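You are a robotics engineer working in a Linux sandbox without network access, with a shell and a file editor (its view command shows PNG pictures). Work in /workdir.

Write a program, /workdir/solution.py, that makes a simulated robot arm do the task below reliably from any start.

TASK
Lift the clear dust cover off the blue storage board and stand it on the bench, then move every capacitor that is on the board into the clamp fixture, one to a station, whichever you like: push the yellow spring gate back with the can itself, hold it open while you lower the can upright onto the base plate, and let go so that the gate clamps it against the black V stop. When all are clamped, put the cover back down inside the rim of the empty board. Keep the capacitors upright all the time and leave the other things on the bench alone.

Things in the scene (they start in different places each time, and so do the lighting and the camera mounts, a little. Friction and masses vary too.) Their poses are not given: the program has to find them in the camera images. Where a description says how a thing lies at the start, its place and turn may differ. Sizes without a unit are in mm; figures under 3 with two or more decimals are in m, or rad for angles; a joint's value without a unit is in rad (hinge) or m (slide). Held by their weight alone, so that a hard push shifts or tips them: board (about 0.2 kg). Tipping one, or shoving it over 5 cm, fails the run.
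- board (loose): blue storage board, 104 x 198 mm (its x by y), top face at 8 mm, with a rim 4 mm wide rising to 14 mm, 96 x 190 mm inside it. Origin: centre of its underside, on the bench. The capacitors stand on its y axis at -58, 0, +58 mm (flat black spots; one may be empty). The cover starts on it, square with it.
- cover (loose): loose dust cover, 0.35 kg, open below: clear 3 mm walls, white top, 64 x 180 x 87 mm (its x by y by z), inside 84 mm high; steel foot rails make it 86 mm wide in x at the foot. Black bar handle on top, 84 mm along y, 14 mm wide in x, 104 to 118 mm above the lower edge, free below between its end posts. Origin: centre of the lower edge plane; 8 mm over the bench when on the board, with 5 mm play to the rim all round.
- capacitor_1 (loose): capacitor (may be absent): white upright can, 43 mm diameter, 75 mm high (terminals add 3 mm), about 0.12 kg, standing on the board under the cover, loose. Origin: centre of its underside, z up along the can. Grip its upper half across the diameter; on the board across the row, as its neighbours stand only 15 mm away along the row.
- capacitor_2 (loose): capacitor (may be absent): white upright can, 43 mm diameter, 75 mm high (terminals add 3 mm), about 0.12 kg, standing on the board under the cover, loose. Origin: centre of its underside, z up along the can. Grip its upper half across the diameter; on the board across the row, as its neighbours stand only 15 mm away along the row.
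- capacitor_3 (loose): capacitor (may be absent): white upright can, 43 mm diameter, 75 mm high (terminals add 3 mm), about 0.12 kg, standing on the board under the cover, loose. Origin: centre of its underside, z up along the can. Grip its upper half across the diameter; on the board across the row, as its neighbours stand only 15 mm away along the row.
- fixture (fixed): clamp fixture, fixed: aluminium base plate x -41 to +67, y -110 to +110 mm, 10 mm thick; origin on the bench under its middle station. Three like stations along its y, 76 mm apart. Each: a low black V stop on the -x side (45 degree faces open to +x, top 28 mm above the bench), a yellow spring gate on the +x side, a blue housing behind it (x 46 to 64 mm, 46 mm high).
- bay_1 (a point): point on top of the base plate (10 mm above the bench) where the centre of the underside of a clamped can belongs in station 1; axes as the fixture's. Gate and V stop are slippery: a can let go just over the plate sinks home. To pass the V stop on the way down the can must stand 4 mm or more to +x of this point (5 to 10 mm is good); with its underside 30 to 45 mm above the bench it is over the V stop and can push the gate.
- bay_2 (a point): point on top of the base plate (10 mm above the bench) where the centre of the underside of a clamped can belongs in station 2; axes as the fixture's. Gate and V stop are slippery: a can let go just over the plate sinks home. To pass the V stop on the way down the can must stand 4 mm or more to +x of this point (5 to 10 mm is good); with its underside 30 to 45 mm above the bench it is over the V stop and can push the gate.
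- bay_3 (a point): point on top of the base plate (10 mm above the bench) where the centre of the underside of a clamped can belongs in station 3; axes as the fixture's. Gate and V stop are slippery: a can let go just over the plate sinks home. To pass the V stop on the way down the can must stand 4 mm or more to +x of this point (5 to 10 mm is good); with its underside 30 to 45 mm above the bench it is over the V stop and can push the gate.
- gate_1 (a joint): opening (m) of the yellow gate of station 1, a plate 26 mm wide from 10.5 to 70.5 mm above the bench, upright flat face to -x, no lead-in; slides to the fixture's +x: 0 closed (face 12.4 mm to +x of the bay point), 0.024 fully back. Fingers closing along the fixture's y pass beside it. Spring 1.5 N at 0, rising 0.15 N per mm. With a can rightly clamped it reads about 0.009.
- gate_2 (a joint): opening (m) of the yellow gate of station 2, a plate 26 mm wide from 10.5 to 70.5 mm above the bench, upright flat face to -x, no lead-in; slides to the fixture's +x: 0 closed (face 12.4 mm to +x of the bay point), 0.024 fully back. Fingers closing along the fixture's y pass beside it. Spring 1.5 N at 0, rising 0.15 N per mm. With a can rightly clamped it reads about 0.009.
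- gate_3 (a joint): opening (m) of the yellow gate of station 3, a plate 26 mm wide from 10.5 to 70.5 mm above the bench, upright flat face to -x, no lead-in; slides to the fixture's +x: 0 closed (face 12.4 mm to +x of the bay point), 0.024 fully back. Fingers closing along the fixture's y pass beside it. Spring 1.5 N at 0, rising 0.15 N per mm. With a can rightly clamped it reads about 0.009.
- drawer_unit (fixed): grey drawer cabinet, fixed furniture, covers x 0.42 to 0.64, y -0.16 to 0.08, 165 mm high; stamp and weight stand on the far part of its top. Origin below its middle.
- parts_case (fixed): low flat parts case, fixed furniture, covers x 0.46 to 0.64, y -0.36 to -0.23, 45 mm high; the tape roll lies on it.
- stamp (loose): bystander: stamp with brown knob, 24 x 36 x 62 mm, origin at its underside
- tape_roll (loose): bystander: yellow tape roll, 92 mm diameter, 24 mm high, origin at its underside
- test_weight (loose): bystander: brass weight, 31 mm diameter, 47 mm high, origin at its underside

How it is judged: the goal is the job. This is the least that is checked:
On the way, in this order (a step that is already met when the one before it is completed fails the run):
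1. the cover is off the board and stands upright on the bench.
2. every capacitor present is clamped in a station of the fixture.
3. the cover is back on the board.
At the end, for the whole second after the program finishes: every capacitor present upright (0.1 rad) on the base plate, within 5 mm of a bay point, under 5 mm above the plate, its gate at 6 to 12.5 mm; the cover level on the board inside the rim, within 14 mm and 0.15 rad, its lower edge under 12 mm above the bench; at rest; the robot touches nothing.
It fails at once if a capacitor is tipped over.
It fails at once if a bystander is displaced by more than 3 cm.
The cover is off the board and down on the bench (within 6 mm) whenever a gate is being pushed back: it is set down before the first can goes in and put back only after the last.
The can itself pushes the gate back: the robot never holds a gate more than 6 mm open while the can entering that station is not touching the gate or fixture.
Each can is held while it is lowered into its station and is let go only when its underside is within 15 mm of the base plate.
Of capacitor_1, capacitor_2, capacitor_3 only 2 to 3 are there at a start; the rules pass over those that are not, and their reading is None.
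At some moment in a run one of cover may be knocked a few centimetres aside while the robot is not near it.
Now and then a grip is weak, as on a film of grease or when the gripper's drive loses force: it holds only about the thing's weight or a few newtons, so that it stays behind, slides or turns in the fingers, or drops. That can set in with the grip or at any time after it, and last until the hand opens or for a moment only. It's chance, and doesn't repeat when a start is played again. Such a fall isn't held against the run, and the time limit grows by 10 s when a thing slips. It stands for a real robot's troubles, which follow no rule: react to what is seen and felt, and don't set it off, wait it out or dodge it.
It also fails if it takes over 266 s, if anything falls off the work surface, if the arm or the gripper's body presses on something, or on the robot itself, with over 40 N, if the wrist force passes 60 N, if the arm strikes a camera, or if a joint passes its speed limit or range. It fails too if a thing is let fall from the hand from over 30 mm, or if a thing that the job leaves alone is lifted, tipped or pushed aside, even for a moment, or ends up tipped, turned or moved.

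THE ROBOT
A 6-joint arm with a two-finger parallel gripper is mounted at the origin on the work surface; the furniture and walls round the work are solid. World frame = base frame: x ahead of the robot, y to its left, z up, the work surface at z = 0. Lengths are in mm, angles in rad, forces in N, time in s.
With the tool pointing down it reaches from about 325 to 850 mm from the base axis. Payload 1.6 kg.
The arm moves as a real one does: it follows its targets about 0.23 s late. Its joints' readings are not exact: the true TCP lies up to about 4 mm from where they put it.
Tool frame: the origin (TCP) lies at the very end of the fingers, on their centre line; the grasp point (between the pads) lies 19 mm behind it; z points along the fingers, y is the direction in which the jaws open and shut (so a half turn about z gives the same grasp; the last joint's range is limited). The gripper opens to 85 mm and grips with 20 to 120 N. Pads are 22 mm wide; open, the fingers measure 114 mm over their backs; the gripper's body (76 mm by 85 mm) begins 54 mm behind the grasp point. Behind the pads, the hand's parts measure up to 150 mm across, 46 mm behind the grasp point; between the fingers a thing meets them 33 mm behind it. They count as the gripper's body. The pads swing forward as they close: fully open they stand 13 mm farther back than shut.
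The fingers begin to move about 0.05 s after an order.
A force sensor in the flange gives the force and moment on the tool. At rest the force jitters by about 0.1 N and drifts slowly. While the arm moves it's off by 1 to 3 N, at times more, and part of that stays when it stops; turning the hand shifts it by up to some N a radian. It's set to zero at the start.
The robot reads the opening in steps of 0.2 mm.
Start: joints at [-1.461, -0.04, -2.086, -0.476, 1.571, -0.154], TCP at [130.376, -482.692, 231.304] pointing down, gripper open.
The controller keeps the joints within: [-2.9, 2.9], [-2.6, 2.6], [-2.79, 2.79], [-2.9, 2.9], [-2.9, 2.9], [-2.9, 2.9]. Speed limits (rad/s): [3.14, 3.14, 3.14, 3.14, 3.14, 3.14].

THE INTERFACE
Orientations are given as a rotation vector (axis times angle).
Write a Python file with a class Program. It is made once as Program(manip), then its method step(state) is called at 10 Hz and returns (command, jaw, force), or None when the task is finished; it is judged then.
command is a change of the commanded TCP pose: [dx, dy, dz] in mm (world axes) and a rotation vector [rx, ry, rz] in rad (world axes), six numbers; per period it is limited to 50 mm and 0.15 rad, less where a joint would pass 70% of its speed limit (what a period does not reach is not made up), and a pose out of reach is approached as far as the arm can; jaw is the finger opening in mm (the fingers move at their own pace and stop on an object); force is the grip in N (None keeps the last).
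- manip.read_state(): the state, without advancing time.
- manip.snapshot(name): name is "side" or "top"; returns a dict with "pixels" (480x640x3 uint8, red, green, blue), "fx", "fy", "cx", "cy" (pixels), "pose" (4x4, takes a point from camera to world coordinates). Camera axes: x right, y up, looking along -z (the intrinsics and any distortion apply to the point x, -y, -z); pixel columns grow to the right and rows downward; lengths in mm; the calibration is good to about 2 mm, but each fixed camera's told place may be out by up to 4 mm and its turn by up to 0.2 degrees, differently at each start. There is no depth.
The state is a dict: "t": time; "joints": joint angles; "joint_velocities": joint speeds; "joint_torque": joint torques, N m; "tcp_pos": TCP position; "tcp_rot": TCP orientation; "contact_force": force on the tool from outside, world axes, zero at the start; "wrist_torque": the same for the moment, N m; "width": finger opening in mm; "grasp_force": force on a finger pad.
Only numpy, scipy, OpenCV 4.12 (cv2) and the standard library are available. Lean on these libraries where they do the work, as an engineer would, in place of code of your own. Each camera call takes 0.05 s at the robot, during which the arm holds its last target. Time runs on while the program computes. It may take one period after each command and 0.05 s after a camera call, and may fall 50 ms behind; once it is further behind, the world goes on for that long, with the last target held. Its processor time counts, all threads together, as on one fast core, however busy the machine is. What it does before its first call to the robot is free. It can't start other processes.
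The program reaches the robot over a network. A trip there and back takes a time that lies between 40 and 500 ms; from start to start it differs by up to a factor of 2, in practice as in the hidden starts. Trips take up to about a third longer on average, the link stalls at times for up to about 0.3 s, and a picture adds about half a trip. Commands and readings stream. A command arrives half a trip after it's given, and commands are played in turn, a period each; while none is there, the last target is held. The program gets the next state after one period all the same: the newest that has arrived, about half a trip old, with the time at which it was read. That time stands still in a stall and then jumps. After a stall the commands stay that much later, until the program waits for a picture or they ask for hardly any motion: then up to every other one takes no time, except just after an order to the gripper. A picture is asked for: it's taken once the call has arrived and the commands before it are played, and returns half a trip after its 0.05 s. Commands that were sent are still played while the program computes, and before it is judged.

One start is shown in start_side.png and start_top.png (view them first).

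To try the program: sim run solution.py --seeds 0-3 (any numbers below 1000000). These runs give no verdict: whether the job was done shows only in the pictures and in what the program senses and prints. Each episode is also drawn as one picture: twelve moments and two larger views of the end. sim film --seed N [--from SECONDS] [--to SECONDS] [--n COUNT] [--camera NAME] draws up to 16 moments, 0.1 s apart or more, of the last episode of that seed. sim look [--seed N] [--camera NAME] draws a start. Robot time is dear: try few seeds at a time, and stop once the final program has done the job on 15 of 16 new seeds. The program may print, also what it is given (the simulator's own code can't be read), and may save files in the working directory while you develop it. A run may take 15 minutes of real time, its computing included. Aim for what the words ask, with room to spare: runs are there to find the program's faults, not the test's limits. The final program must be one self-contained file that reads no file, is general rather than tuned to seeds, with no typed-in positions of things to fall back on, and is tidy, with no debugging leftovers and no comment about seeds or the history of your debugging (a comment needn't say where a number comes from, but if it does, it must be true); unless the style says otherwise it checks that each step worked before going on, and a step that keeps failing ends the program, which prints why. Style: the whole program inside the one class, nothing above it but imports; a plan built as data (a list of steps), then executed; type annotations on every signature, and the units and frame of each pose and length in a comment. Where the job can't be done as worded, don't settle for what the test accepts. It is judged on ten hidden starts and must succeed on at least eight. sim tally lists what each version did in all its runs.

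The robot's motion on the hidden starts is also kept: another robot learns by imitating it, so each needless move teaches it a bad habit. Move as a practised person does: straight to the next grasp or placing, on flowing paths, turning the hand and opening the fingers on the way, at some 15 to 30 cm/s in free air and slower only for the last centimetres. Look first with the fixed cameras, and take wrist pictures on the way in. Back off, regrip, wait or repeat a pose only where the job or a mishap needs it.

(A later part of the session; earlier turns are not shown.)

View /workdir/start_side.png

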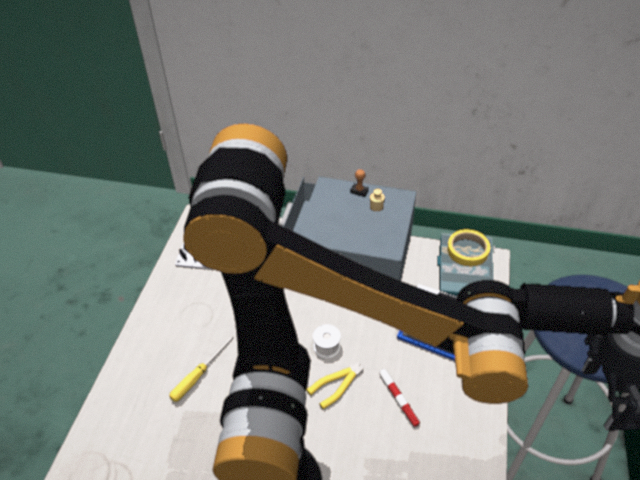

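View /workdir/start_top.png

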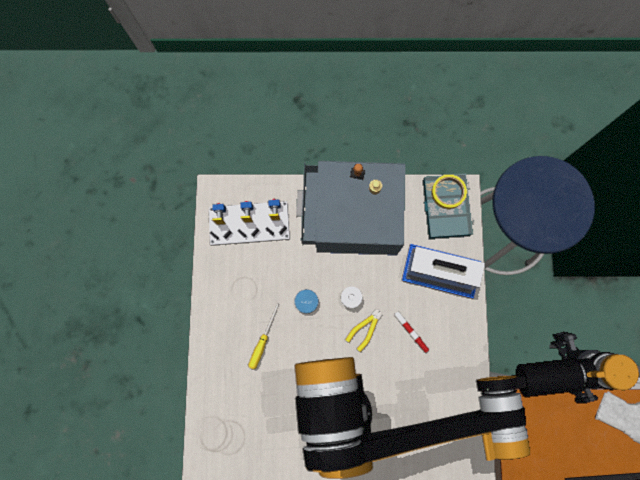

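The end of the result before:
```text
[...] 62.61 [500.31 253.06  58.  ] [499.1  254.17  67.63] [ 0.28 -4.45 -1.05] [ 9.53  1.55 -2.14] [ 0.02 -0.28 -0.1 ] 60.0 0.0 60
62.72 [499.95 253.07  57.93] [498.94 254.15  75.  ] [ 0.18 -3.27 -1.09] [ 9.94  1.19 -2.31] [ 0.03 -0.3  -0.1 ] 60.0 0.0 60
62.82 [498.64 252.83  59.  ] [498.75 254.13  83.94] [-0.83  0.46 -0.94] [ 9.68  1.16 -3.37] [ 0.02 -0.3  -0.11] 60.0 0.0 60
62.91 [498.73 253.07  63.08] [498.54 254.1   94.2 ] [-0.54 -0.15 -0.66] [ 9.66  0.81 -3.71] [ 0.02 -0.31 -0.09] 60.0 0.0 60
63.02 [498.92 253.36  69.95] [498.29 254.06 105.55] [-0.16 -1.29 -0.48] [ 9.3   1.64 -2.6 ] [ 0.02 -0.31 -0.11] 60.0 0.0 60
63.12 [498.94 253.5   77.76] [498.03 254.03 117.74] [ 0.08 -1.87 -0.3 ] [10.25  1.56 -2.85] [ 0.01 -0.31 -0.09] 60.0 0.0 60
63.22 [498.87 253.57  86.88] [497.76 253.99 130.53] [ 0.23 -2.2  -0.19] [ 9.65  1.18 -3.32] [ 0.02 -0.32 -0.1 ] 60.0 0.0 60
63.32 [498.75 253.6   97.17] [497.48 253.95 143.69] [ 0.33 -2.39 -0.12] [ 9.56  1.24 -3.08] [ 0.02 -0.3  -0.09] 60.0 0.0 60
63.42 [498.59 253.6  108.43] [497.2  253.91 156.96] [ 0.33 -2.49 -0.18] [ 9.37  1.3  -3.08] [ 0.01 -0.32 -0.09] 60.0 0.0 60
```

```bash
cd /workdir; cat > solution.py <<'E'
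import itertools
from typing import Any, Callable, Generator, NamedTuple, Optional, Sequence

import cv2
import numpy as np
from scipy.spatial.transform import Rotation


class Program:
    """Uncover the board, clamp its capacitors in the fixture, and cover the board again.

    Lengths are in mm, angles in rad, forces in N; the frame is the robot's base frame
    ("world") unless a comment says otherwise. Two kinds of pose are used:
      thing pose [x, y, z, yaw]: a thing's origin, in the world as the top camera sees it;
      hand pose [x, y, z, heading, lean]: the grasp point, in the world as the arm reads it.
        The jaws close across the heading and the hand's body leans towards the heading.
    """

    Action = Generator[None, None, Any]  # yields once per control period
    Shape = list[tuple[np.ndarray, int]]  # convex parts: corners (mm, thing frame), colour

    class Mishap(Exception):
        """A step did not work; the scene is looked at again and the plan is rebuilt."""

    class Step(NamedTuple):
        name: str
        action: Callable
        args: tuple = ()

    class Leg(NamedTuple):
        pose: np.ndarray  # hand pose at the end of the leg
        speed: float  # mm/s
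        blend: float = 0.0  # mm before and after that pose over which the corner is rounded

    PERIOD = 0.1  # s
    ATTEMPTS = 4  # per step
    WHITE, BLACK, BLUE, YELLOW = range(4)  # colour planes of a picture

    # Hand and arm (mm; along the tool's z where it is a distance from the TCP).
    GRASP_BEHIND_TCP = 19.0
    CAP_BEHIND_TCP, CAP_RADIUS = 270.0, 29.0  # the round orange cap on top of the wrist
    HAND_HALF_WIDTH = 70.0  # along the jaws, holding a can
    INNER_REACH = 345.0  # from the base axis
    GRIP = 22.0  # N: light enough to give way before the wrist is overloaded
    LEAN = 0.17  # rad: keeps the hand's body off the cabinet

    # Motion (mm/s, mm/s^2; a turn of one radian counts as TURN_LENGTH mm of path).
    FAST, NEAR, SLOW, FEEL = 280.0, 130.0, 55.0, 28.0
    ACCELERATION, TURN_LENGTH = 700.0, 210.0

    # Furniture (mm, world). The open drawer and its handle stand out on the cabinet's +y side.
    CABINET_X, CABINET_Y, CABINET_TOP = (420.0, 640.0), (-160.0, 110.0), 165.0
    OVER_CABINET = 240.0  # height that clears the cabinet and what stands on it

    # Things (mm, in each thing's own frame).
    BOARD_TOP, SPOTS = 8.0, (-58.0, 0.0, 58.0)
    HANDLE_HEIGHT, HANDLE_WIDTH = 111.0, 14.0
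    CAN_HEIGHT, CAN_WIDTH = 75.0, 43.0
    PLATE_TOP, STATIONS = 10.0, (-76.0, 0.0, 76.0)

    def __init__(self, manip: Any) -> None:
        self._manip = manip
        self._state: dict = {}
        self._hand = np.zeros(5)  # commanded hand pose
        self._jaw = 85.0  # commanded opening, mm
        self._held: Optional[float] = None  # width of the thing in the hand, mm
        self._offsets: dict[str, np.ndarray] = {}  # per work place: arm minus camera, mm, world
        self._fixture = self._board = self._cover = np.zeros(4)  # thing poses
        self._cans: Optional[list[np.ndarray]] = None  # thing poses of the cans still to move
        self._clamped: set[float] = set()  # filled stations, by their y in the fixture, mm
        self._can_count = 0
        self._bare_bench = np.zeros(0, bool)  # map of the bench where nothing lies
        self._build_shapes()
        self._script = self._run()

    def step(self, state: dict) -> Optional[tuple[np.ndarray, float, float]]:
        """Advance the job by one period and send the resulting change of the TCP pose."""
        if not self._state:
            axes = Rotation.from_rotvec(state["tcp_rot"]).as_matrix()
            grasp = state["tcp_pos"] - self.GRASP_BEHIND_TCP * axes[:, 2]
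            self._hand = np.r_[grasp, np.arctan2(axes[1, 0], axes[0, 0]), 0.0]
        self._state = state
        position, attitude = self._tcp(self._hand)
        try:
            next(self._script)
        except StopIteration:
            return None
        new_position, new_attitude = self._tcp(self._hand)
        turn = (new_attitude * attitude.inv()).as_rotvec()
        return np.r_[new_position - position, turn], self._jaw, self.GRIP

    # ------------------------------------------------------------------ plan

    def _plan(self) -> list[Step]:
        """The steps that remain, as far as they can be known from what has been seen."""
        if self._cans is None or (self._cans and self._on_board(self._cover)):
            return [self.Step("grasp the cover", self._grasp_cover),
                    self.Step("park the cover", self._park_cover)]
        # The stations farthest from the cabinet are used, and the nearest of those is filled first.
        free = sorted(set(self.STATIONS) - self._clamped, key=lambda y: self._bay(y)[1])
        steps = []
        for can, station in zip(self._cans, free[len(free) - len(self._cans):]):
            steps += [self.Step("reach a can", self._reach_can, (can, station)),
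                      self.Step("check the clamped cans", self._check_clamped),
                      self.Step("grasp a can", self._close_on, (self.CAN_WIDTH,)),
                      self.Step("clamp a can", self._clamp_can, (can, station))]
        return steps + [self.Step("grasp the cover", self._grasp_cover),
                        self.Step("cover the board", self._replace_cover)]

    def _run(self) -> Action:
        """Execute the plan; after a mishap, look again and plan again."""
        failures: dict[str, int] = {}
        steps = [self.Step("survey the bench", self._survey)]
        while True:
            step = steps.pop(0)
            try:
                yield from step.action(*step.args)
            except self.Mishap as mishap:
                print(f"{self._state['t']:.1f} s: could not {step.name}: {mishap}")
                failures[step.name] = failures.get(step.name, 0) + 1
                if failures[step.name] >= self.ATTEMPTS:
                    print(f"Stopped: failed {self.ATTEMPTS} times to {step.name}.")
                    return
                steps = [self.Step("find everything again", self._regroup)]
                continue
            if step.action == self._replace_cover:
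                print(f"Done: {len(self._clamped)} capacitors clamped and the cover is back.")
                return
            steps = steps or self._plan()

    # ------------------------------------------------------------------ steps

    def _survey(self) -> Action:
        """Find the fixture, the covered board and the bare parts of the bench."""
        picture = self._look()
        self._fixture = self._find_fixture(picture)
        self._cover = self._find_cover(picture, self.BOARD_TOP)
        self._board = self._cover * [1, 1, 0, 1]
        self._bare_bench = self._find_bare_bench(picture)
        yield

    def _grasp_cover(self) -> Action:
        """Come in over the handle, make sure the cover has not moved, and grip it."""
        place = "board" if self._on_board(self._cover) else "bench"
        self._jaw = 50.0
        above = self._handle_pose(self._cover, place) + [0, 0, 42, 0, 0]
        yield from self._move(self._route(above, self._travel_height(above, 19.0)))
        picture = yield from self._calibrate(place)
        if self._cans is None:
            self._bare_bench |= self._find_bare_bench(picture)
        self._confirm_clamped(picture)
        self._cover = self._track_cover(picture, self._cover)
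        grasp = self._handle_pose(self._cover, place)
        yield from self._move([self.Leg(grasp + [0, 0, 32, 0, 0], self.NEAR, 10.0),
                               self.Leg(grasp, self.NEAR)], limit=15.0)
        yield from self._close_on(self.HANDLE_WIDTH)

    def _park_cover(self) -> Action:
        """Lift the cover clear of the cans, stand it on bare bench and see what it covered."""
        spot = self._choose_parking()
        down = self._handle_pose(spot, "board")
        lifted = self._hand + [0, 0, self.CAN_HEIGHT + 48, 0, 0]
        over = np.r_[down[:2], lifted[2] - 25, down[3:]]
        yield from self._move([self.Leg(self._hand + [0, 0, 15, 0, 0], self.SLOW),
                               self.Leg(lifted, self.FAST, 30.0),
                               self.Leg(over, self.FAST, 70.0),
                               self.Leg(down + [0, 0, 18, 0, 0], self.FAST),
                               self.Leg(down - [0, 0, 2, 0, 0], self.FEEL)], limit=10.0)
        yield from self._let_go(50.0)
        picture = self._look()
        self._cover = self._track_cover(picture, spot)
        self._board = self._track_board(picture)
        self._cans = self._find_cans(picture)

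    def _reach_can(self, can: np.ndarray, station: float) -> Action:
        """Bring the open fingers round the can (a thing pose), across the row."""
        height, lean, _ = self._can_grip(station)
        grasp = np.r_[can[:3] + self._offset("board") + [0, 0, height], can[3] - np.pi / 2, lean]
        above = grasp + [0, 0, 40, 0, 0]
        legs = self._route(above, self._travel_height(above, 19.0))
        yield from self._move(legs + [self.Leg(grasp, self.NEAR)], limit=15.0, jaw=66.0)

    def _check_clamped(self) -> Action:
        """With the arm away from the fixture, see that the cans put there are home."""
        if self._clamped:
            self._confirm_clamped(self._look())
        yield

    def _clamp_can(self, can: np.ndarray, station: float) -> Action:
        """Carry the held can over, push the gate back with it, lower it and let go."""
        height, lean, heading = self._can_grip(station)
        tight = self._is_tight(station)

        def at(x: float, y: float, z: float) -> np.ndarray:
            """Hand pose with the can at x, y from the bay (fixture axes), z above the bench."""
            point = self._place(np.array([x, station + y, z + height]), self._fixture)
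            return np.r_[point + self._offset("fixture"), heading, lean]

        aside = 12.0 if tight else 0.0  # mm, to pass the drawer's handle on the way down
        entry = at(-19, aside, 41)
        legs = [self.Leg(self._hand + [0, 0, 10, 0, 0], self.NEAR)]
        legs += self._route(entry + [0, 0, 40, 0, 0], self._travel_height(entry, height))
        yield from self._move(legs + [self.Leg(entry, self.NEAR)], limit=15.0)
        if "fixture" in self._offsets:
            yield from self._settle()
        else:
            yield from self._calibrate("fixture")
        moment = self._state["wrist_torque"].copy()
        gap = 7.0 if tight else 2.0  # mm over the plate; when tight, a finger is above the gate
        touched = yield from self._move([self.Leg(at(-11, 0, 40), self.SLOW, 5.0),
                                         self.Leg(at(10, 0, 39), self.SLOW, 4.0),
                                         self.Leg(at(10, 0, 24), self.FEEL, 3.0),
                                         self.Leg(at(6, 0, self.PLATE_TOP + gap), self.FEEL)],
                                        limit=10.0)
        yield from self._settle()
        print("clamp", touched, (self._state["wrist_torque"] - moment).round(2))
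        yield from self._let_go(58.0)
        self._cans = self._cans[1:]
        self._clamped.add(station)
        if not self._cans:
            self._cover = self._track_cover(self._look(), self._cover)

    def _replace_cover(self) -> Action:
        """Carry the held cover to the board, line it up by eye, and lower it inside the rim."""
        seat = self._board + [0, 0, self.BOARD_TOP, 0]
        down = self._handle_pose(seat, "board")
        above = down + [0, 0, 28, 0, 0]
        yield from self._move(self._route(above, self.HANDLE_HEIGHT + 65), limit=15.0)
        picture = yield from self._calibrate("board")
        seen = self._track_cover(picture, seat + [0, 0, 28, 0])
        print("cover", (seat - seen).round(3))
        down[:2] += seat[:2] - seen[:2]
        down[3] += seat[3] - seen[3]
        touched = yield from self._move([self.Leg(down + [0, 0, 16, 0, 0], self.SLOW, 4.0),
                               self.Leg(down - [0, 0, 2, 0, 0], self.FEEL)], limit=10.0)
        yield from self._let_go(50.0)
        yield from self._move([self.Leg(self._hand + [0, 0, 70, 0, 0], self.FAST)])
        picture = self._look()
        self._cover = self._track_cover(picture, seat)
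        print("seated", touched, (self._cover - seat).round(3))
        self._confirm_clamped(picture)

    def _regroup(self) -> Action:
        yield
        raise self.Mishap("no recovery")

    def _close_on(self, width: float) -> Action:
        """Close the fingers and check that they stop on a thing of this width (mm)."""
        self._jaw = 0.0
        yield from self._wait(lambda: self._state["grasp_force"] > 0.5 * self.GRIP
                              or self._state["width"] < width - 6, 1.5)
        if abs(self._state["width"] - width) > 5:
            yield from self._wait(lambda: abs(self._state["width"] - width) <= 5, 0.4)
        if abs(self._state["width"] - width) > 5:
            raise self.Mishap(f"the fingers closed to {self._state['width']:.0f} mm")
        self._held = width

    def _let_go(self, opening: float) -> Action:
        """Open the fingers to this width (mm) once the arm has arrived."""
        yield from self._settle()
        self._held, self._jaw = None, opening
        yield from self._wait(lambda: self._state["width"] > opening - 10, 1.5)

    # ------------------------------------------------------------------ geometry

    def _on_board(self, thing: np.ndarray) -> bool:
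        """Whether a thing pose lies over the board."""
        local = self._place(thing[:3] - self._board[:3], np.r_[0, 0, 0, -self._board[3]])
        return bool(abs(local[0]) < 52 and abs(local[1]) < 99)

    def _bay(self, station: float) -> np.ndarray:
        """Thing pose of a can clamped in the station (its y in the fixture, mm)."""
        point = self._place(np.array([0, station, self.PLATE_TOP]), self._fixture)
        return np.r_[point, self._fixture[3]]

    def _is_tight(self, station: float) -> bool:
        """Whether a hand closing along the fixture's y would meet the drawer at this station."""
        return bool(self._bay(station)[1] - self.HAND_HALF_WIDTH < self.CABINET_Y[1] + 5)

    def _can_grip(self, station: float) -> tuple[float, float, float]:
        """Grasp point above the can's underside (mm), lean and heading (rad) for a station.

        Beside the drawer the hand turns its narrow side to it and takes the can by its top,
        so that the finger on the gate's side stays above the gate.
        """
        if self._is_tight(station):
            return self.CAN_HEIGHT + 1, -self.LEAN, -np.pi / 2
        return self.CAN_HEIGHT - 17, self.LEAN, self._fixture[3]

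    def _handle_pose(self, cover: np.ndarray, place: str) -> np.ndarray:
        """Hand pose at the handle of the cover (a thing pose), with the last joint mid-range."""
        point = cover[:3] + self._offset(place) + [0, 0, self.HANDLE_HEIGHT]
        easiest = np.arctan2(point[1], point[0]) - np.pi / 2
        return np.r_[point, easiest + self._half_turn(cover[3] - np.pi / 2 - easiest), 0.0]

    def _offset(self, place: str) -> np.ndarray:
        """Arm minus camera coordinates (mm, world) at a place, or the nearest thing known."""
        return self._offsets.get(place, self._offsets.get("board", np.zeros(3)))

    def _tcp(self, hand: np.ndarray) -> tuple[np.ndarray, Rotation]:
        """TCP position (mm, world) and attitude for a hand pose."""
        attitude = Rotation.from_euler("ZYX", [hand[3], hand[4], np.pi])
        return hand[:3] + attitude.apply([0, 0, self.GRASP_BEHIND_TCP]), attitude

    @staticmethod
    def _place(points: np.ndarray, thing: np.ndarray) -> np.ndarray:
        """Points (mm) from a thing's frame to the world."""
        cos, sin = np.cos(thing[3]), np.sin(thing[3])
        return points @ np.array([[cos, sin, 0], [-sin, cos, 0], [0, 0, 1]]) + thing[:3]

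    @staticmethod
    def _half_turn(angle: float) -> float:
        """The angle (rad) within a quarter turn of zero that is the same but for half turns."""
        return (angle + np.pi / 2) % np.pi - np.pi / 2

    # ------------------------------------------------------------------ motion

    def _travel_height(self, goal: np.ndarray, hanging: float) -> float:
        """Grasp-point height (mm) for going to a hand pose with `hanging` mm below that point."""
        low, high = sorted([self._hand[1], goal[1]])
        past_cabinet = low < self.CABINET_Y[1] and high > self.CABINET_Y[0] - 15
        return hanging + (self.OVER_CABINET if past_cabinet else 150.0)

    def _route(self, goal: np.ndarray, height: float) -> list[Leg]:
        """Legs up to a height (mm), across, and down to a hand pose, turning on the way across."""
        up, over = self._hand.copy(), goal.copy()
        up[2], over[2] = max(up[2], height), max(over[2], height)
        legs = [self.Leg(up, self.FAST, float(np.clip(up[2] - 165, 25, 90)))]
        middle = (up + over) / 2
        radius = np.hypot(*middle[:2])
        if radius < self.INNER_REACH:
            middle[:2] *= (self.INNER_REACH + 80) / radius
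            legs.append(self.Leg(middle, self.FAST, 200.0))
        return legs + [self.Leg(over, self.FAST, float(np.clip(over[2] - 165, 25, 90))),
                       self.Leg(goal, self.FAST)]

    def _trajectory(self, legs: Sequence[Leg]) -> np.ndarray:
        """Hand poses, one per period, through the legs with rounded corners and gentle ramps."""
        scale = np.array([1, 1, 1, self.TURN_LENGTH, self.TURN_LENGTH])

        def length(change: np.ndarray) -> np.ndarray:
            return np.maximum(np.linalg.norm(change[..., :3], axis=-1),
                              np.linalg.norm((change * scale)[..., 3:], axis=-1))

        corners, kept = [self._hand], []
        for leg in legs:
            if length(leg.pose - corners[-1]) > 0.2:
                corners.append(leg.pose)
                kept.append(leg)
        if not kept:
            return self._hand[None]
        spans = length(np.diff(corners, axis=0))
        path, speeds = [self._hand[None]], [[0.0]]
        for i, leg in enumerate(kept):
            start = path[-1][-1]
            last = i + 1 == len(kept)
            blend = 0.0 if last else min(leg.blend, length(leg.pose - start), 0.9 * spans[i + 1])
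            enter = leg.pose + (corners[i] - leg.pose) * blend / spans[i]
            count = int(np.ceil(length(enter - start) - 1e-3))
            if count:
                path.append(np.linspace(start, enter, count + 2)[1:])
                speeds.append(np.full(count + 1, leg.speed))
            if blend:
                leave = leg.pose + (corners[i + 2] - leg.pose) * blend / spans[i + 1]
                u = np.linspace(0, 1, int(2 * blend) + 3)[1:, None]
                path.append((1 - u) ** 2 * enter + 2 * u * (1 - u) * leg.pose + u ** 2 * leave)
                speeds.append(np.full(len(u), min(leg.speed, kept[i + 1].speed)))
        poses, speed = np.vstack(path), np.concatenate(speeds)
        steps = length(np.diff(poses, axis=0))
        distance = np.r_[0, np.cumsum(steps)]
        direction = np.diff(poses[:, :3], axis=0) / steps[:, None]
        curvature = np.linalg.norm(np.diff(direction, axis=0), axis=1) / steps[1:]
        speed[1:-1] = np.minimum(speed[1:-1], np.sqrt(self.ACCELERATION / (curvature + 1e-9)))
        speed[-1] = 0.0
        ramp = 2 * self.ACCELERATION * distance
        squared = np.minimum(np.minimum.accumulate(speed ** 2 - ramp) + ramp,
                             np.minimum.accumulate((speed ** 2 + ramp)[::-1])[::-1] - ramp)
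        speed = np.sqrt(np.maximum(squared, 1.0))
        times = np.r_[0, np.cumsum(2 * steps / (speed[1:] + speed[:-1]))]
        ticks = np.linspace(0, times[-1], int(np.ceil(times[-1] / self.PERIOD)) + 1)[1:]
        return np.column_stack([np.interp(ticks, times, column) for column in poses.T])

    def _move(self, legs: Sequence[Leg], limit: float = 25.0,
              jaw: Optional[float] = None) -> Action:
        """Follow the legs; stop and return True if the hand meets over `limit` N from below.

        `jaw` (mm) is set once the hand has risen clear of where it started.
        """
        start, rest = self._hand[2], self._state["contact_force"][2]
        for pose in self._trajectory(legs):
            self._check_hold()
            if self._state["contact_force"][2] - rest > limit:
                self._hand = self._hand + np.r_[-self._lag(), 0, 0].clip(-25, 25)
                yield
                return True
            self._hand = pose
            if jaw is not None and pose[2] > start + 45:
                self._jaw = jaw
            yield
        return False

    def _lag(self) -> np.ndarray:
        """Commanded minus read TCP position (mm, world)."""
        return self._tcp(self._hand)[0] - self._state["tcp_pos"]

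    def _settle(self) -> Action:
        """Wait for the arm to catch up with its target."""
        yield from self._wait(lambda: np.linalg.norm(self._lag()) < 3.5
                              and np.abs(self._state["joint_velocities"]).max() < 0.04, 1.2)

    def _wait(self, done: Callable[[], bool], timeout: float) -> Action:
        """Hold still until `done` is true, for at most `timeout` s."""
        for _ in range(round(timeout / self.PERIOD)):
            self._check_hold()
            if done():
                return
            yield

    def _check_hold(self) -> None:
        """Raise a mishap if the thing that should be in the hand has left it."""
        if self._held is not None and self._state["width"] < self._held - 7:
            self._held = None
            raise self.Mishap("it slipped out of the fingers")

    # ------------------------------------------------------------------ vision

    def _build_shapes(self) -> None:
        """Outline models of the things (mm, each in its own frame)."""
        def box(x: tuple, y: tuple, z: tuple) -> np.ndarray:
            return np.array(list(itertools.product(x, y, z)), float)

        angles = np.linspace(0, 2 * np.pi, 32, endpoint=False)
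        self._circle = np.column_stack([np.cos(angles), np.sin(angles), 0 * angles])
        self._can_shape = [(self._circle * self.CAN_WIDTH / 2 + [0, 0, self.CAN_HEIGHT], self.WHITE)]
        self._board_shape = [(box((-52, 52), (-99, 99), (0, 14)), self.BLUE)]
        self._cover_shape = [(box((-32, 32), (-90, 90), (87,)), self.WHITE),
                             (box((-7, 7), (-42, 42), (104, 118)), self.BLACK)]
        self._fixture_shape = []
        for y in self.STATIONS:
            self._fixture_shape += [(box((46, 64), (y - 15, y + 15), (46,)), self.BLUE),
                                    (box((12.4, 16.4), (y - 13, y + 13), (10.5, 70.5)), self.YELLOW)]
            for yaw in (-np.pi / 4, np.pi / 4):
                bar = box((-27.5, -21.5), (-12, 12), (10, 28))
                self._fixture_shape.append((self._place(bar, np.array([0, y, 0, yaw])), self.BLACK))

    def _look(self) -> dict:
        """A picture from the top camera, with its colour planes stacked one under the other."""
        picture = dict(self._manip.snapshot("top"))
        red, green, blue = cv2.split(picture["pixels"].astype(np.float32))
        picture["planes"] = np.vstack([np.minimum(np.minimum(red, green), blue),
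                                       -np.maximum(np.maximum(red, green), blue),
                                       blue - red, red - blue])
        return picture

    @staticmethod
    def _project(picture: dict, points: np.ndarray) -> np.ndarray:
        """World points (mm) to pixels (column, row)."""
        local = (points - picture["pose"][:3, 3]) @ picture["pose"][:3, :3]
        focal = np.array([-picture["fx"], picture["fy"]])
        return local[..., :2] / local[..., 2:] * focal + [picture["cx"], picture["cy"]]

    @staticmethod
    def _grid(z: float) -> np.ndarray:
        """World points (mm) 4 mm apart that span the bench, at height z."""
        x, y = np.meshgrid(np.arange(-100.0, 680.0, 4.0), np.arange(-440.0, 440.0, 4.0), indexing="ij")
        return np.dstack([x, y, np.full_like(x, z)])

    def _map(self, picture: dict, z: float) -> np.ndarray:
        """The picture's colours at the grid's points at height z (mm)."""
        pixels = self._project(picture, self._grid(z)).astype(np.float32)
        return cv2.remap(picture["pixels"], pixels, None, cv2.INTER_LINEAR).astype(np.float32)

    def _outline(self, picture: dict, shape: Shape, pose: np.ndarray) -> tuple[np.ndarray, ...]:
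        """Points on the parts' outlines (mm, thing frame), their inward pixel normals, colours."""
        points, normals, colours = [], [], []
        for corners, colour in shape:
            pixels = self._project(picture, self._place(corners, pose))
            hull = cv2.convexHull(pixels.astype(np.float32), returnPoints=False)[:, 0]
            for a, b in zip(hull, np.roll(hull, -1)):
                du, dv = pixels[b] - pixels[a]
                size = np.hypot(du, dv)
                count = max(1, round(size / 1.5))
                for share in (np.arange(count) + 0.5) / count:
                    points.append(corners[a] + share * (corners[b] - corners[a]))
                    normals.append((-dv / size, du / size))
                    colours.append(colour)
        return np.array(points), np.array(normals), np.array(colours)

    def _fit(self, picture: dict, shape: Shape, guess: np.ndarray, reach: float,
             swing: float) -> tuple[np.ndarray, float]:
        """Best thing pose within `reach` mm and `swing` rad of a guess, from coarse to fine.

        Also returns the share of the outline along which the picture shows an edge.
        """
        pose, rows = np.array(guess, float), picture["pixels"].shape[0]
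        for step in (3.0, 1.0, 0.3):
            points, normals, colours = self._outline(picture, shape, pose)
            line = np.arange(-np.ceil(reach / step), np.ceil(reach / step) + 1) * step
            shifts = np.array(list(itertools.product(line, line, [0.0])))
            centre = self._place(points, pose).mean(axis=0)
            slides = self._project(picture, centre + shifts) - self._project(picture, centre)
            turns = np.arange(-np.ceil(100 * swing / step), np.ceil(100 * swing / step) + 1)
            best = (-np.inf, pose, 0.0)
            for turn in turns * step / 100:
                turned = pose + [0, 0, 0, turn]
                pixels = self._project(picture, self._place(points, turned))
                pixels[:, 1] += rows * colours
                inside, outside = (cv2.remap(picture["planes"],
                                             slides[:, None].astype(np.float32) + side.astype(np.float32),
                                             None, cv2.INTER_LINEAR)
                                   for side in (pixels + 0.8 * normals, pixels - 0.8 * normals))
                contrast = inside - outside
                scores = (contrast / np.sqrt(np.abs(contrast) + 20)).sum(axis=1)
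                i = scores.argmax()
                if scores[i] > best[0]:
                    best = (scores[i], turned + np.r_[shifts[i], 0], float(np.mean(contrast[i] > 12)))
            _, pose, share = best
            reach, swing = step, min(swing, step / 100)
        return pose, share

    def _calibrate(self, place: str) -> Action:
        """Compare the wrist's cap in a picture with the arm's readings; returns the picture."""
        yield from self._settle()
        picture = self._look()
        state = self._manip.read_state()
        rim = self._circle * self.CAP_RADIUS - [0, 0, self.CAP_BEHIND_TCP]
        rim = Rotation.from_rotvec(state["tcp_rot"]).apply(rim) + state["tcp_pos"]
        shift, share = self._fit(picture, [(rim, self.YELLOW)], np.zeros(4), 12.0, 0.0)
        print("cap", place, shift.round(2), share)
        if share > 0.7:
            self._offsets[place] = -shift[:3]
        return picture

    def _find_fixture(self, picture: dict) -> np.ndarray:
        """Thing pose of the fixture, starting from its three blue housings in a row."""
        red, green, blue = cv2.split(self._map(picture, 46.0))
        mask = (blue - red > 0.35 * blue) & (blue > 55) & (blue > 1.2 * green)
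        count, labels, stats, _ = cv2.connectedComponentsWithStats(mask.astype(np.uint8))
        grid = self._grid(0.0)
        blobs = sorted((grid[labels == i].mean(axis=0) for i in range(1, count)
                        if 15 < stats[i, cv2.CC_STAT_AREA] < 90), key=lambda blob: blob[1])
        for a, b, c in itertools.combinations(blobs, 3):
            if abs(np.linalg.norm(c - a) - 152) < 10 and np.linalg.norm((a + c) / 2 - b) < 7:
                yaw = np.arctan2(a[0] - c[0], c[1] - a[1])
                origin = self._place(np.array([-54.0, 0, 0]), np.r_[(a + b + c) / 3, yaw])
                pose, share = self._fit(picture, self._fixture_shape, np.r_[origin, yaw], 6.0, 0.06)
                if share > 0.6:
                    return pose
        raise self.Mishap("the fixture is not to be seen")

    def _find_cover(self, picture: dict, z: float) -> np.ndarray:
        """Thing pose of the cover standing at height z (mm): a black bar on a white field."""
        brightness = np.log(self._map(picture, z + self.HANDLE_HEIGHT).max(axis=2) + 60)
        x, y = np.meshgrid(*[np.arange(-80.0, 81.0, 4.0)] * 2, indexing="ij")
        best = (-np.inf, np.zeros(4))
        for yaw in np.arange(-np.pi / 2, np.pi / 2, 0.13):
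            across = np.abs(x * np.cos(yaw) + y * np.sin(yaw))
            along = np.abs(y * np.cos(yaw) - x * np.sin(yaw))
            bar = (across < 6) & (along < 40)
            field = (across < 22) & (along < 76) & ((across > 12) | (along > 50))
            response = cv2.filter2D(brightness, -1, field / field.sum() - bar / bar.sum())
            cell = np.unravel_index(response.argmax(), response.shape)
            if response[cell] > best[0]:
                best = (response[cell], np.r_[self._grid(z)[cell], yaw])
        pose, share = self._fit(picture, self._cover_shape, best[1], 9.0, 0.12)
        if share < 0.6:
            raise self.Mishap("the cover is not to be seen standing upright")
        return pose

    def _track_cover(self, picture: dict, guess: np.ndarray) -> np.ndarray:
        """Thing pose of the cover near a guess, with the arm perhaps hiding its middle."""
        pose, share = self._fit(picture, self._cover_shape, guess, 9.0, 0.06)
        print("track", (pose - guess).round(3), round(share, 2))
        if share < 0.3:
            raise self.Mishap("the cover is not where it should be")
        return pose

    def _track_board(self, picture: dict) -> np.ndarray:
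        """Thing pose of the uncovered board, near where it was."""
        pose, share = self._fit(picture, self._board_shape, self._board, 15.0, 0.12)
        print("board", (pose - self._board).round(3), round(share, 2))
        if share < 0.5:
            raise self.Mishap("the board is not to be seen")
        return pose

    def _find_cans(self, picture: dict) -> list[np.ndarray]:
        """Thing poses of the cans on the board, the farthest from the cabinet first."""
        cans = []
        for y in self.SPOTS:
            spot = np.r_[self._place(np.array([0, y, self.BOARD_TOP]), self._board), self._board[3]]
            pose, share = self._fit(picture, self._can_shape, spot, 9.0, 0.0)
            print("can", y, (pose - spot).round(1), round(share, 2))
            if share > 0.75:
                cans.append(pose)
        return cans

    def _confirm_clamped(self, picture: dict) -> None:
        """Raise a mishap unless each filled station shows a can's top over its bay point."""
        for station in self._clamped:
            pose, share = self._fit(picture, self._can_shape, self._bay(station), 9.0, 0.0)
            print("bay", station, (pose - self._bay(station)).round(1), round(share, 2))

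    def _find_bare_bench(self, picture: dict) -> np.ndarray:
        """Grid cells that have the bench's hue, in light or in shadow."""
        colours = np.log(cv2.blur(self._map(picture, 0.0), (2, 2)) + 1)
        hue = colours - colours.mean(axis=2, keepdims=True)
        light = colours.mean(axis=2)
        bright = light > np.median(light)
        alike = np.linalg.norm(hue - np.median(hue[bright], axis=0), axis=2) < 0.085
        lit = light > np.median(light[bright]) - 1.0
        return cv2.medianBlur((alike & lit).astype(np.uint8), 3) > 0

    def _choose_parking(self) -> np.ndarray:
        """Thing pose on bare bench for the cover: in reach, with room round it, near the board."""
        room = 4.0 * cv2.distanceTransform(self._bare_bench.astype(np.uint8), cv2.DIST_L2, 5)
        grid = self._grid(0.0)
        reachable = np.hypot(grid[..., 0], grid[..., 1]) > self.INNER_REACH
        distance = np.linalg.norm(grid - self._board[:3], axis=2)
        x, y = np.meshgrid(*[np.arange(-100.0, 101.0, 4.0)] * 2, indexing="ij")
        best = (-np.inf, np.zeros(4), 0.0)
        for turn in np.arange(-np.pi / 2, np.pi / 2, np.pi / 12):
            yaw = self._board[3] + turn
            foot = ((np.abs(x * np.cos(yaw) + y * np.sin(yaw)) < 44)
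                    & (np.abs(y * np.cos(yaw) - x * np.sin(yaw)) < 91))
            clearance = cv2.erode(np.minimum(room, 40).astype(np.uint8), foot.astype(np.uint8))
            merit = np.where(reachable & (clearance > 12), clearance - 0.06 * distance, -np.inf)
            cell = np.unravel_index(merit.argmax(), merit.shape)
            if merit[cell] > best[0]:
                best = (merit[cell], np.r_[grid[cell], yaw], clearance[cell])
        if best[0] == -np.inf:
            raise self.Mishap("there is no room for it on the bench")
        print("park", best)
        return best[1]
E
cat > off.py <<'E'
import pickle,glob,time,numpy as np,cv2
from solution import Program
np.set_printoptions(suppress=True,precision=3,linewidth=200)
class M:
    def snapshot(s,n): return s.p
    def read_state(s): return s.st
m=M();P=Program(m)
def look(p): m.p=p; return P._look()
def T(f,*a):
    t=time.process_time();r=f(*a);print('   ',f.__name__,round(time.process_time()-t,3),end=' ');return r
cv2.setNumThreads(1)
def draw(pic,shape,pose,w=50,h=36,k=5):
    pts,n,c=P._outline(pic,shape,pose);uv=P._project(pic,P._place(pts,pose));u,v=uv.mean(0).astype(int)
    im=cv2.copyMakeBorder(pic['pixels'],100,100,100,100,0)
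    im=cv2.resize(im[v-h+100:v+h+100,u-w+100:u+w+100,::-1],None,fx=k,fy=k,interpolation=cv2.INTER_CUBIC)
    for q in uv: cv2.circle(im,tuple(np.round((q-[u-w,v-h]+.5)*k-.5).astype(int).tolist()),1,(0,0,255),-1)
    return im
if __name__=='__main__':
  ims=[];bb=[]
  for f in sorted(glob.glob('data/start*')):
    d=pickle.load(open(f,'rb'));p=look(d['top0']);p2=look(d['top2'])
    F=T(P._find_fixture,p);C=T(P._find_cover,p,8.);B=T(P._find_bare_bench,p)
    print('\n',F,P._fit(p,P._fixture_shape,F,3,.03)[1],F-P._find_fixture(p2),C,P._fit(p,P._cover_shape,C,3,.03)[1],P._fit(p,P._board_shape,C*[1,1,0,1],6,.03)[0]-C)
    ims.append(np.hstack([draw(p,P._fixture_shape,F),draw(p,P._cover_shape,C)]));bb.append(B[::-1,::-1]*255)
    P._bare_bench=B;P._board=C*[1,1,0,1];T(P._choose_parking)
  cv2.imwrite('a.png',np.vstack(ims[:5]));cv2.imwrite('b.png',np.vstack([np.hstack(bb[:5]),np.hstack(bb[5:])]).astype(np.uint8))
  log,pics=pickle.load(open('data/ex_180190.pkl','rb'))
  p=look(pics['start']['top']);P._fixture=P._find_fixture(p);C=P._find_cover(p,8.);P._board=C*[1,1,0,1]
  for n in ('over','at','grip'): print(n);P._track_cover(look(pics[n]['top']),C)
  p=look(pics['released']['top']);P._track_cover(p,np.array([110,-320,0,-3+np.pi/2]));P._board=P._track_board(p);P._find_cans(p);P._find_cans(look(pics['canup2']['top']));P._find_cans(look(pics['out2']['top']))
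  P._clamped={76.,0.,-76.};P._confirm_clamped(look(pics['can2']['top']))
  from scipy.spatial.transform import Rotation
  for L,r in ((265,29),(270,29),(275,29),(270,28),(270,30)):
    o=[]
    for n,q in pics.items():
      if n in('poses','start'):continue
      st=q['st'];rim=Rotation.from_rotvec(st['tcp_rot']).apply(P._circle*r-[0,0,L])+st['tcp_pos']
      s,sh=P._fit(look(q['top']),[(rim,3)],np.zeros(4),12,0);o.append([*s[:2],sh])
      if (L,r)==(270,29):print(n,s[:2],sh)
    print(L,r,np.mean(o,0),np.std(o,0))
E
python3 off.py
```

View /workdir/a.png

View /workdir/b.png

```text
    _find_fixture 0.027     _find_cover 0.105     _find_bare_bench 0.009 
 [496.301 214.958   0.      0.077] 1.0 [-0.051 -0.093  0.    -0.001] [ 392.3   -250.7      8.      -0.228] 1.0 [ 2.   -3.   -8.   -0.01]
park (np.float64(13.379658869034866), array([ 204.   , -296.   ,    0.   ,   -1.275]), np.uint8(25))
    _choose_parking 0.03     _find_fixture 0.025 
Traceback (most recent call last):
  File "/workdir/off.py", line 22, in <module>
    F=T(P._find_fixture,p);C=T(P._find_cover,p,8.);B=T(P._find_bare_bench,p)
                             ~^^^^^^^^^^^^^^^^^^^^
  File "/workdir/off.py", line 10, in T
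    t=time.process_time();r=f(*a);print('   ',f.__name__,round(time.process_time()-t,3),end=' ');return r
                            ~^^^^
  File "/workdir/solution.py", line 567, in _find_cover
    raise self.Mishap("the cover is not to be seen standing upright")
solution.Program.Mishap: the cover is not to be seen standing upright
```

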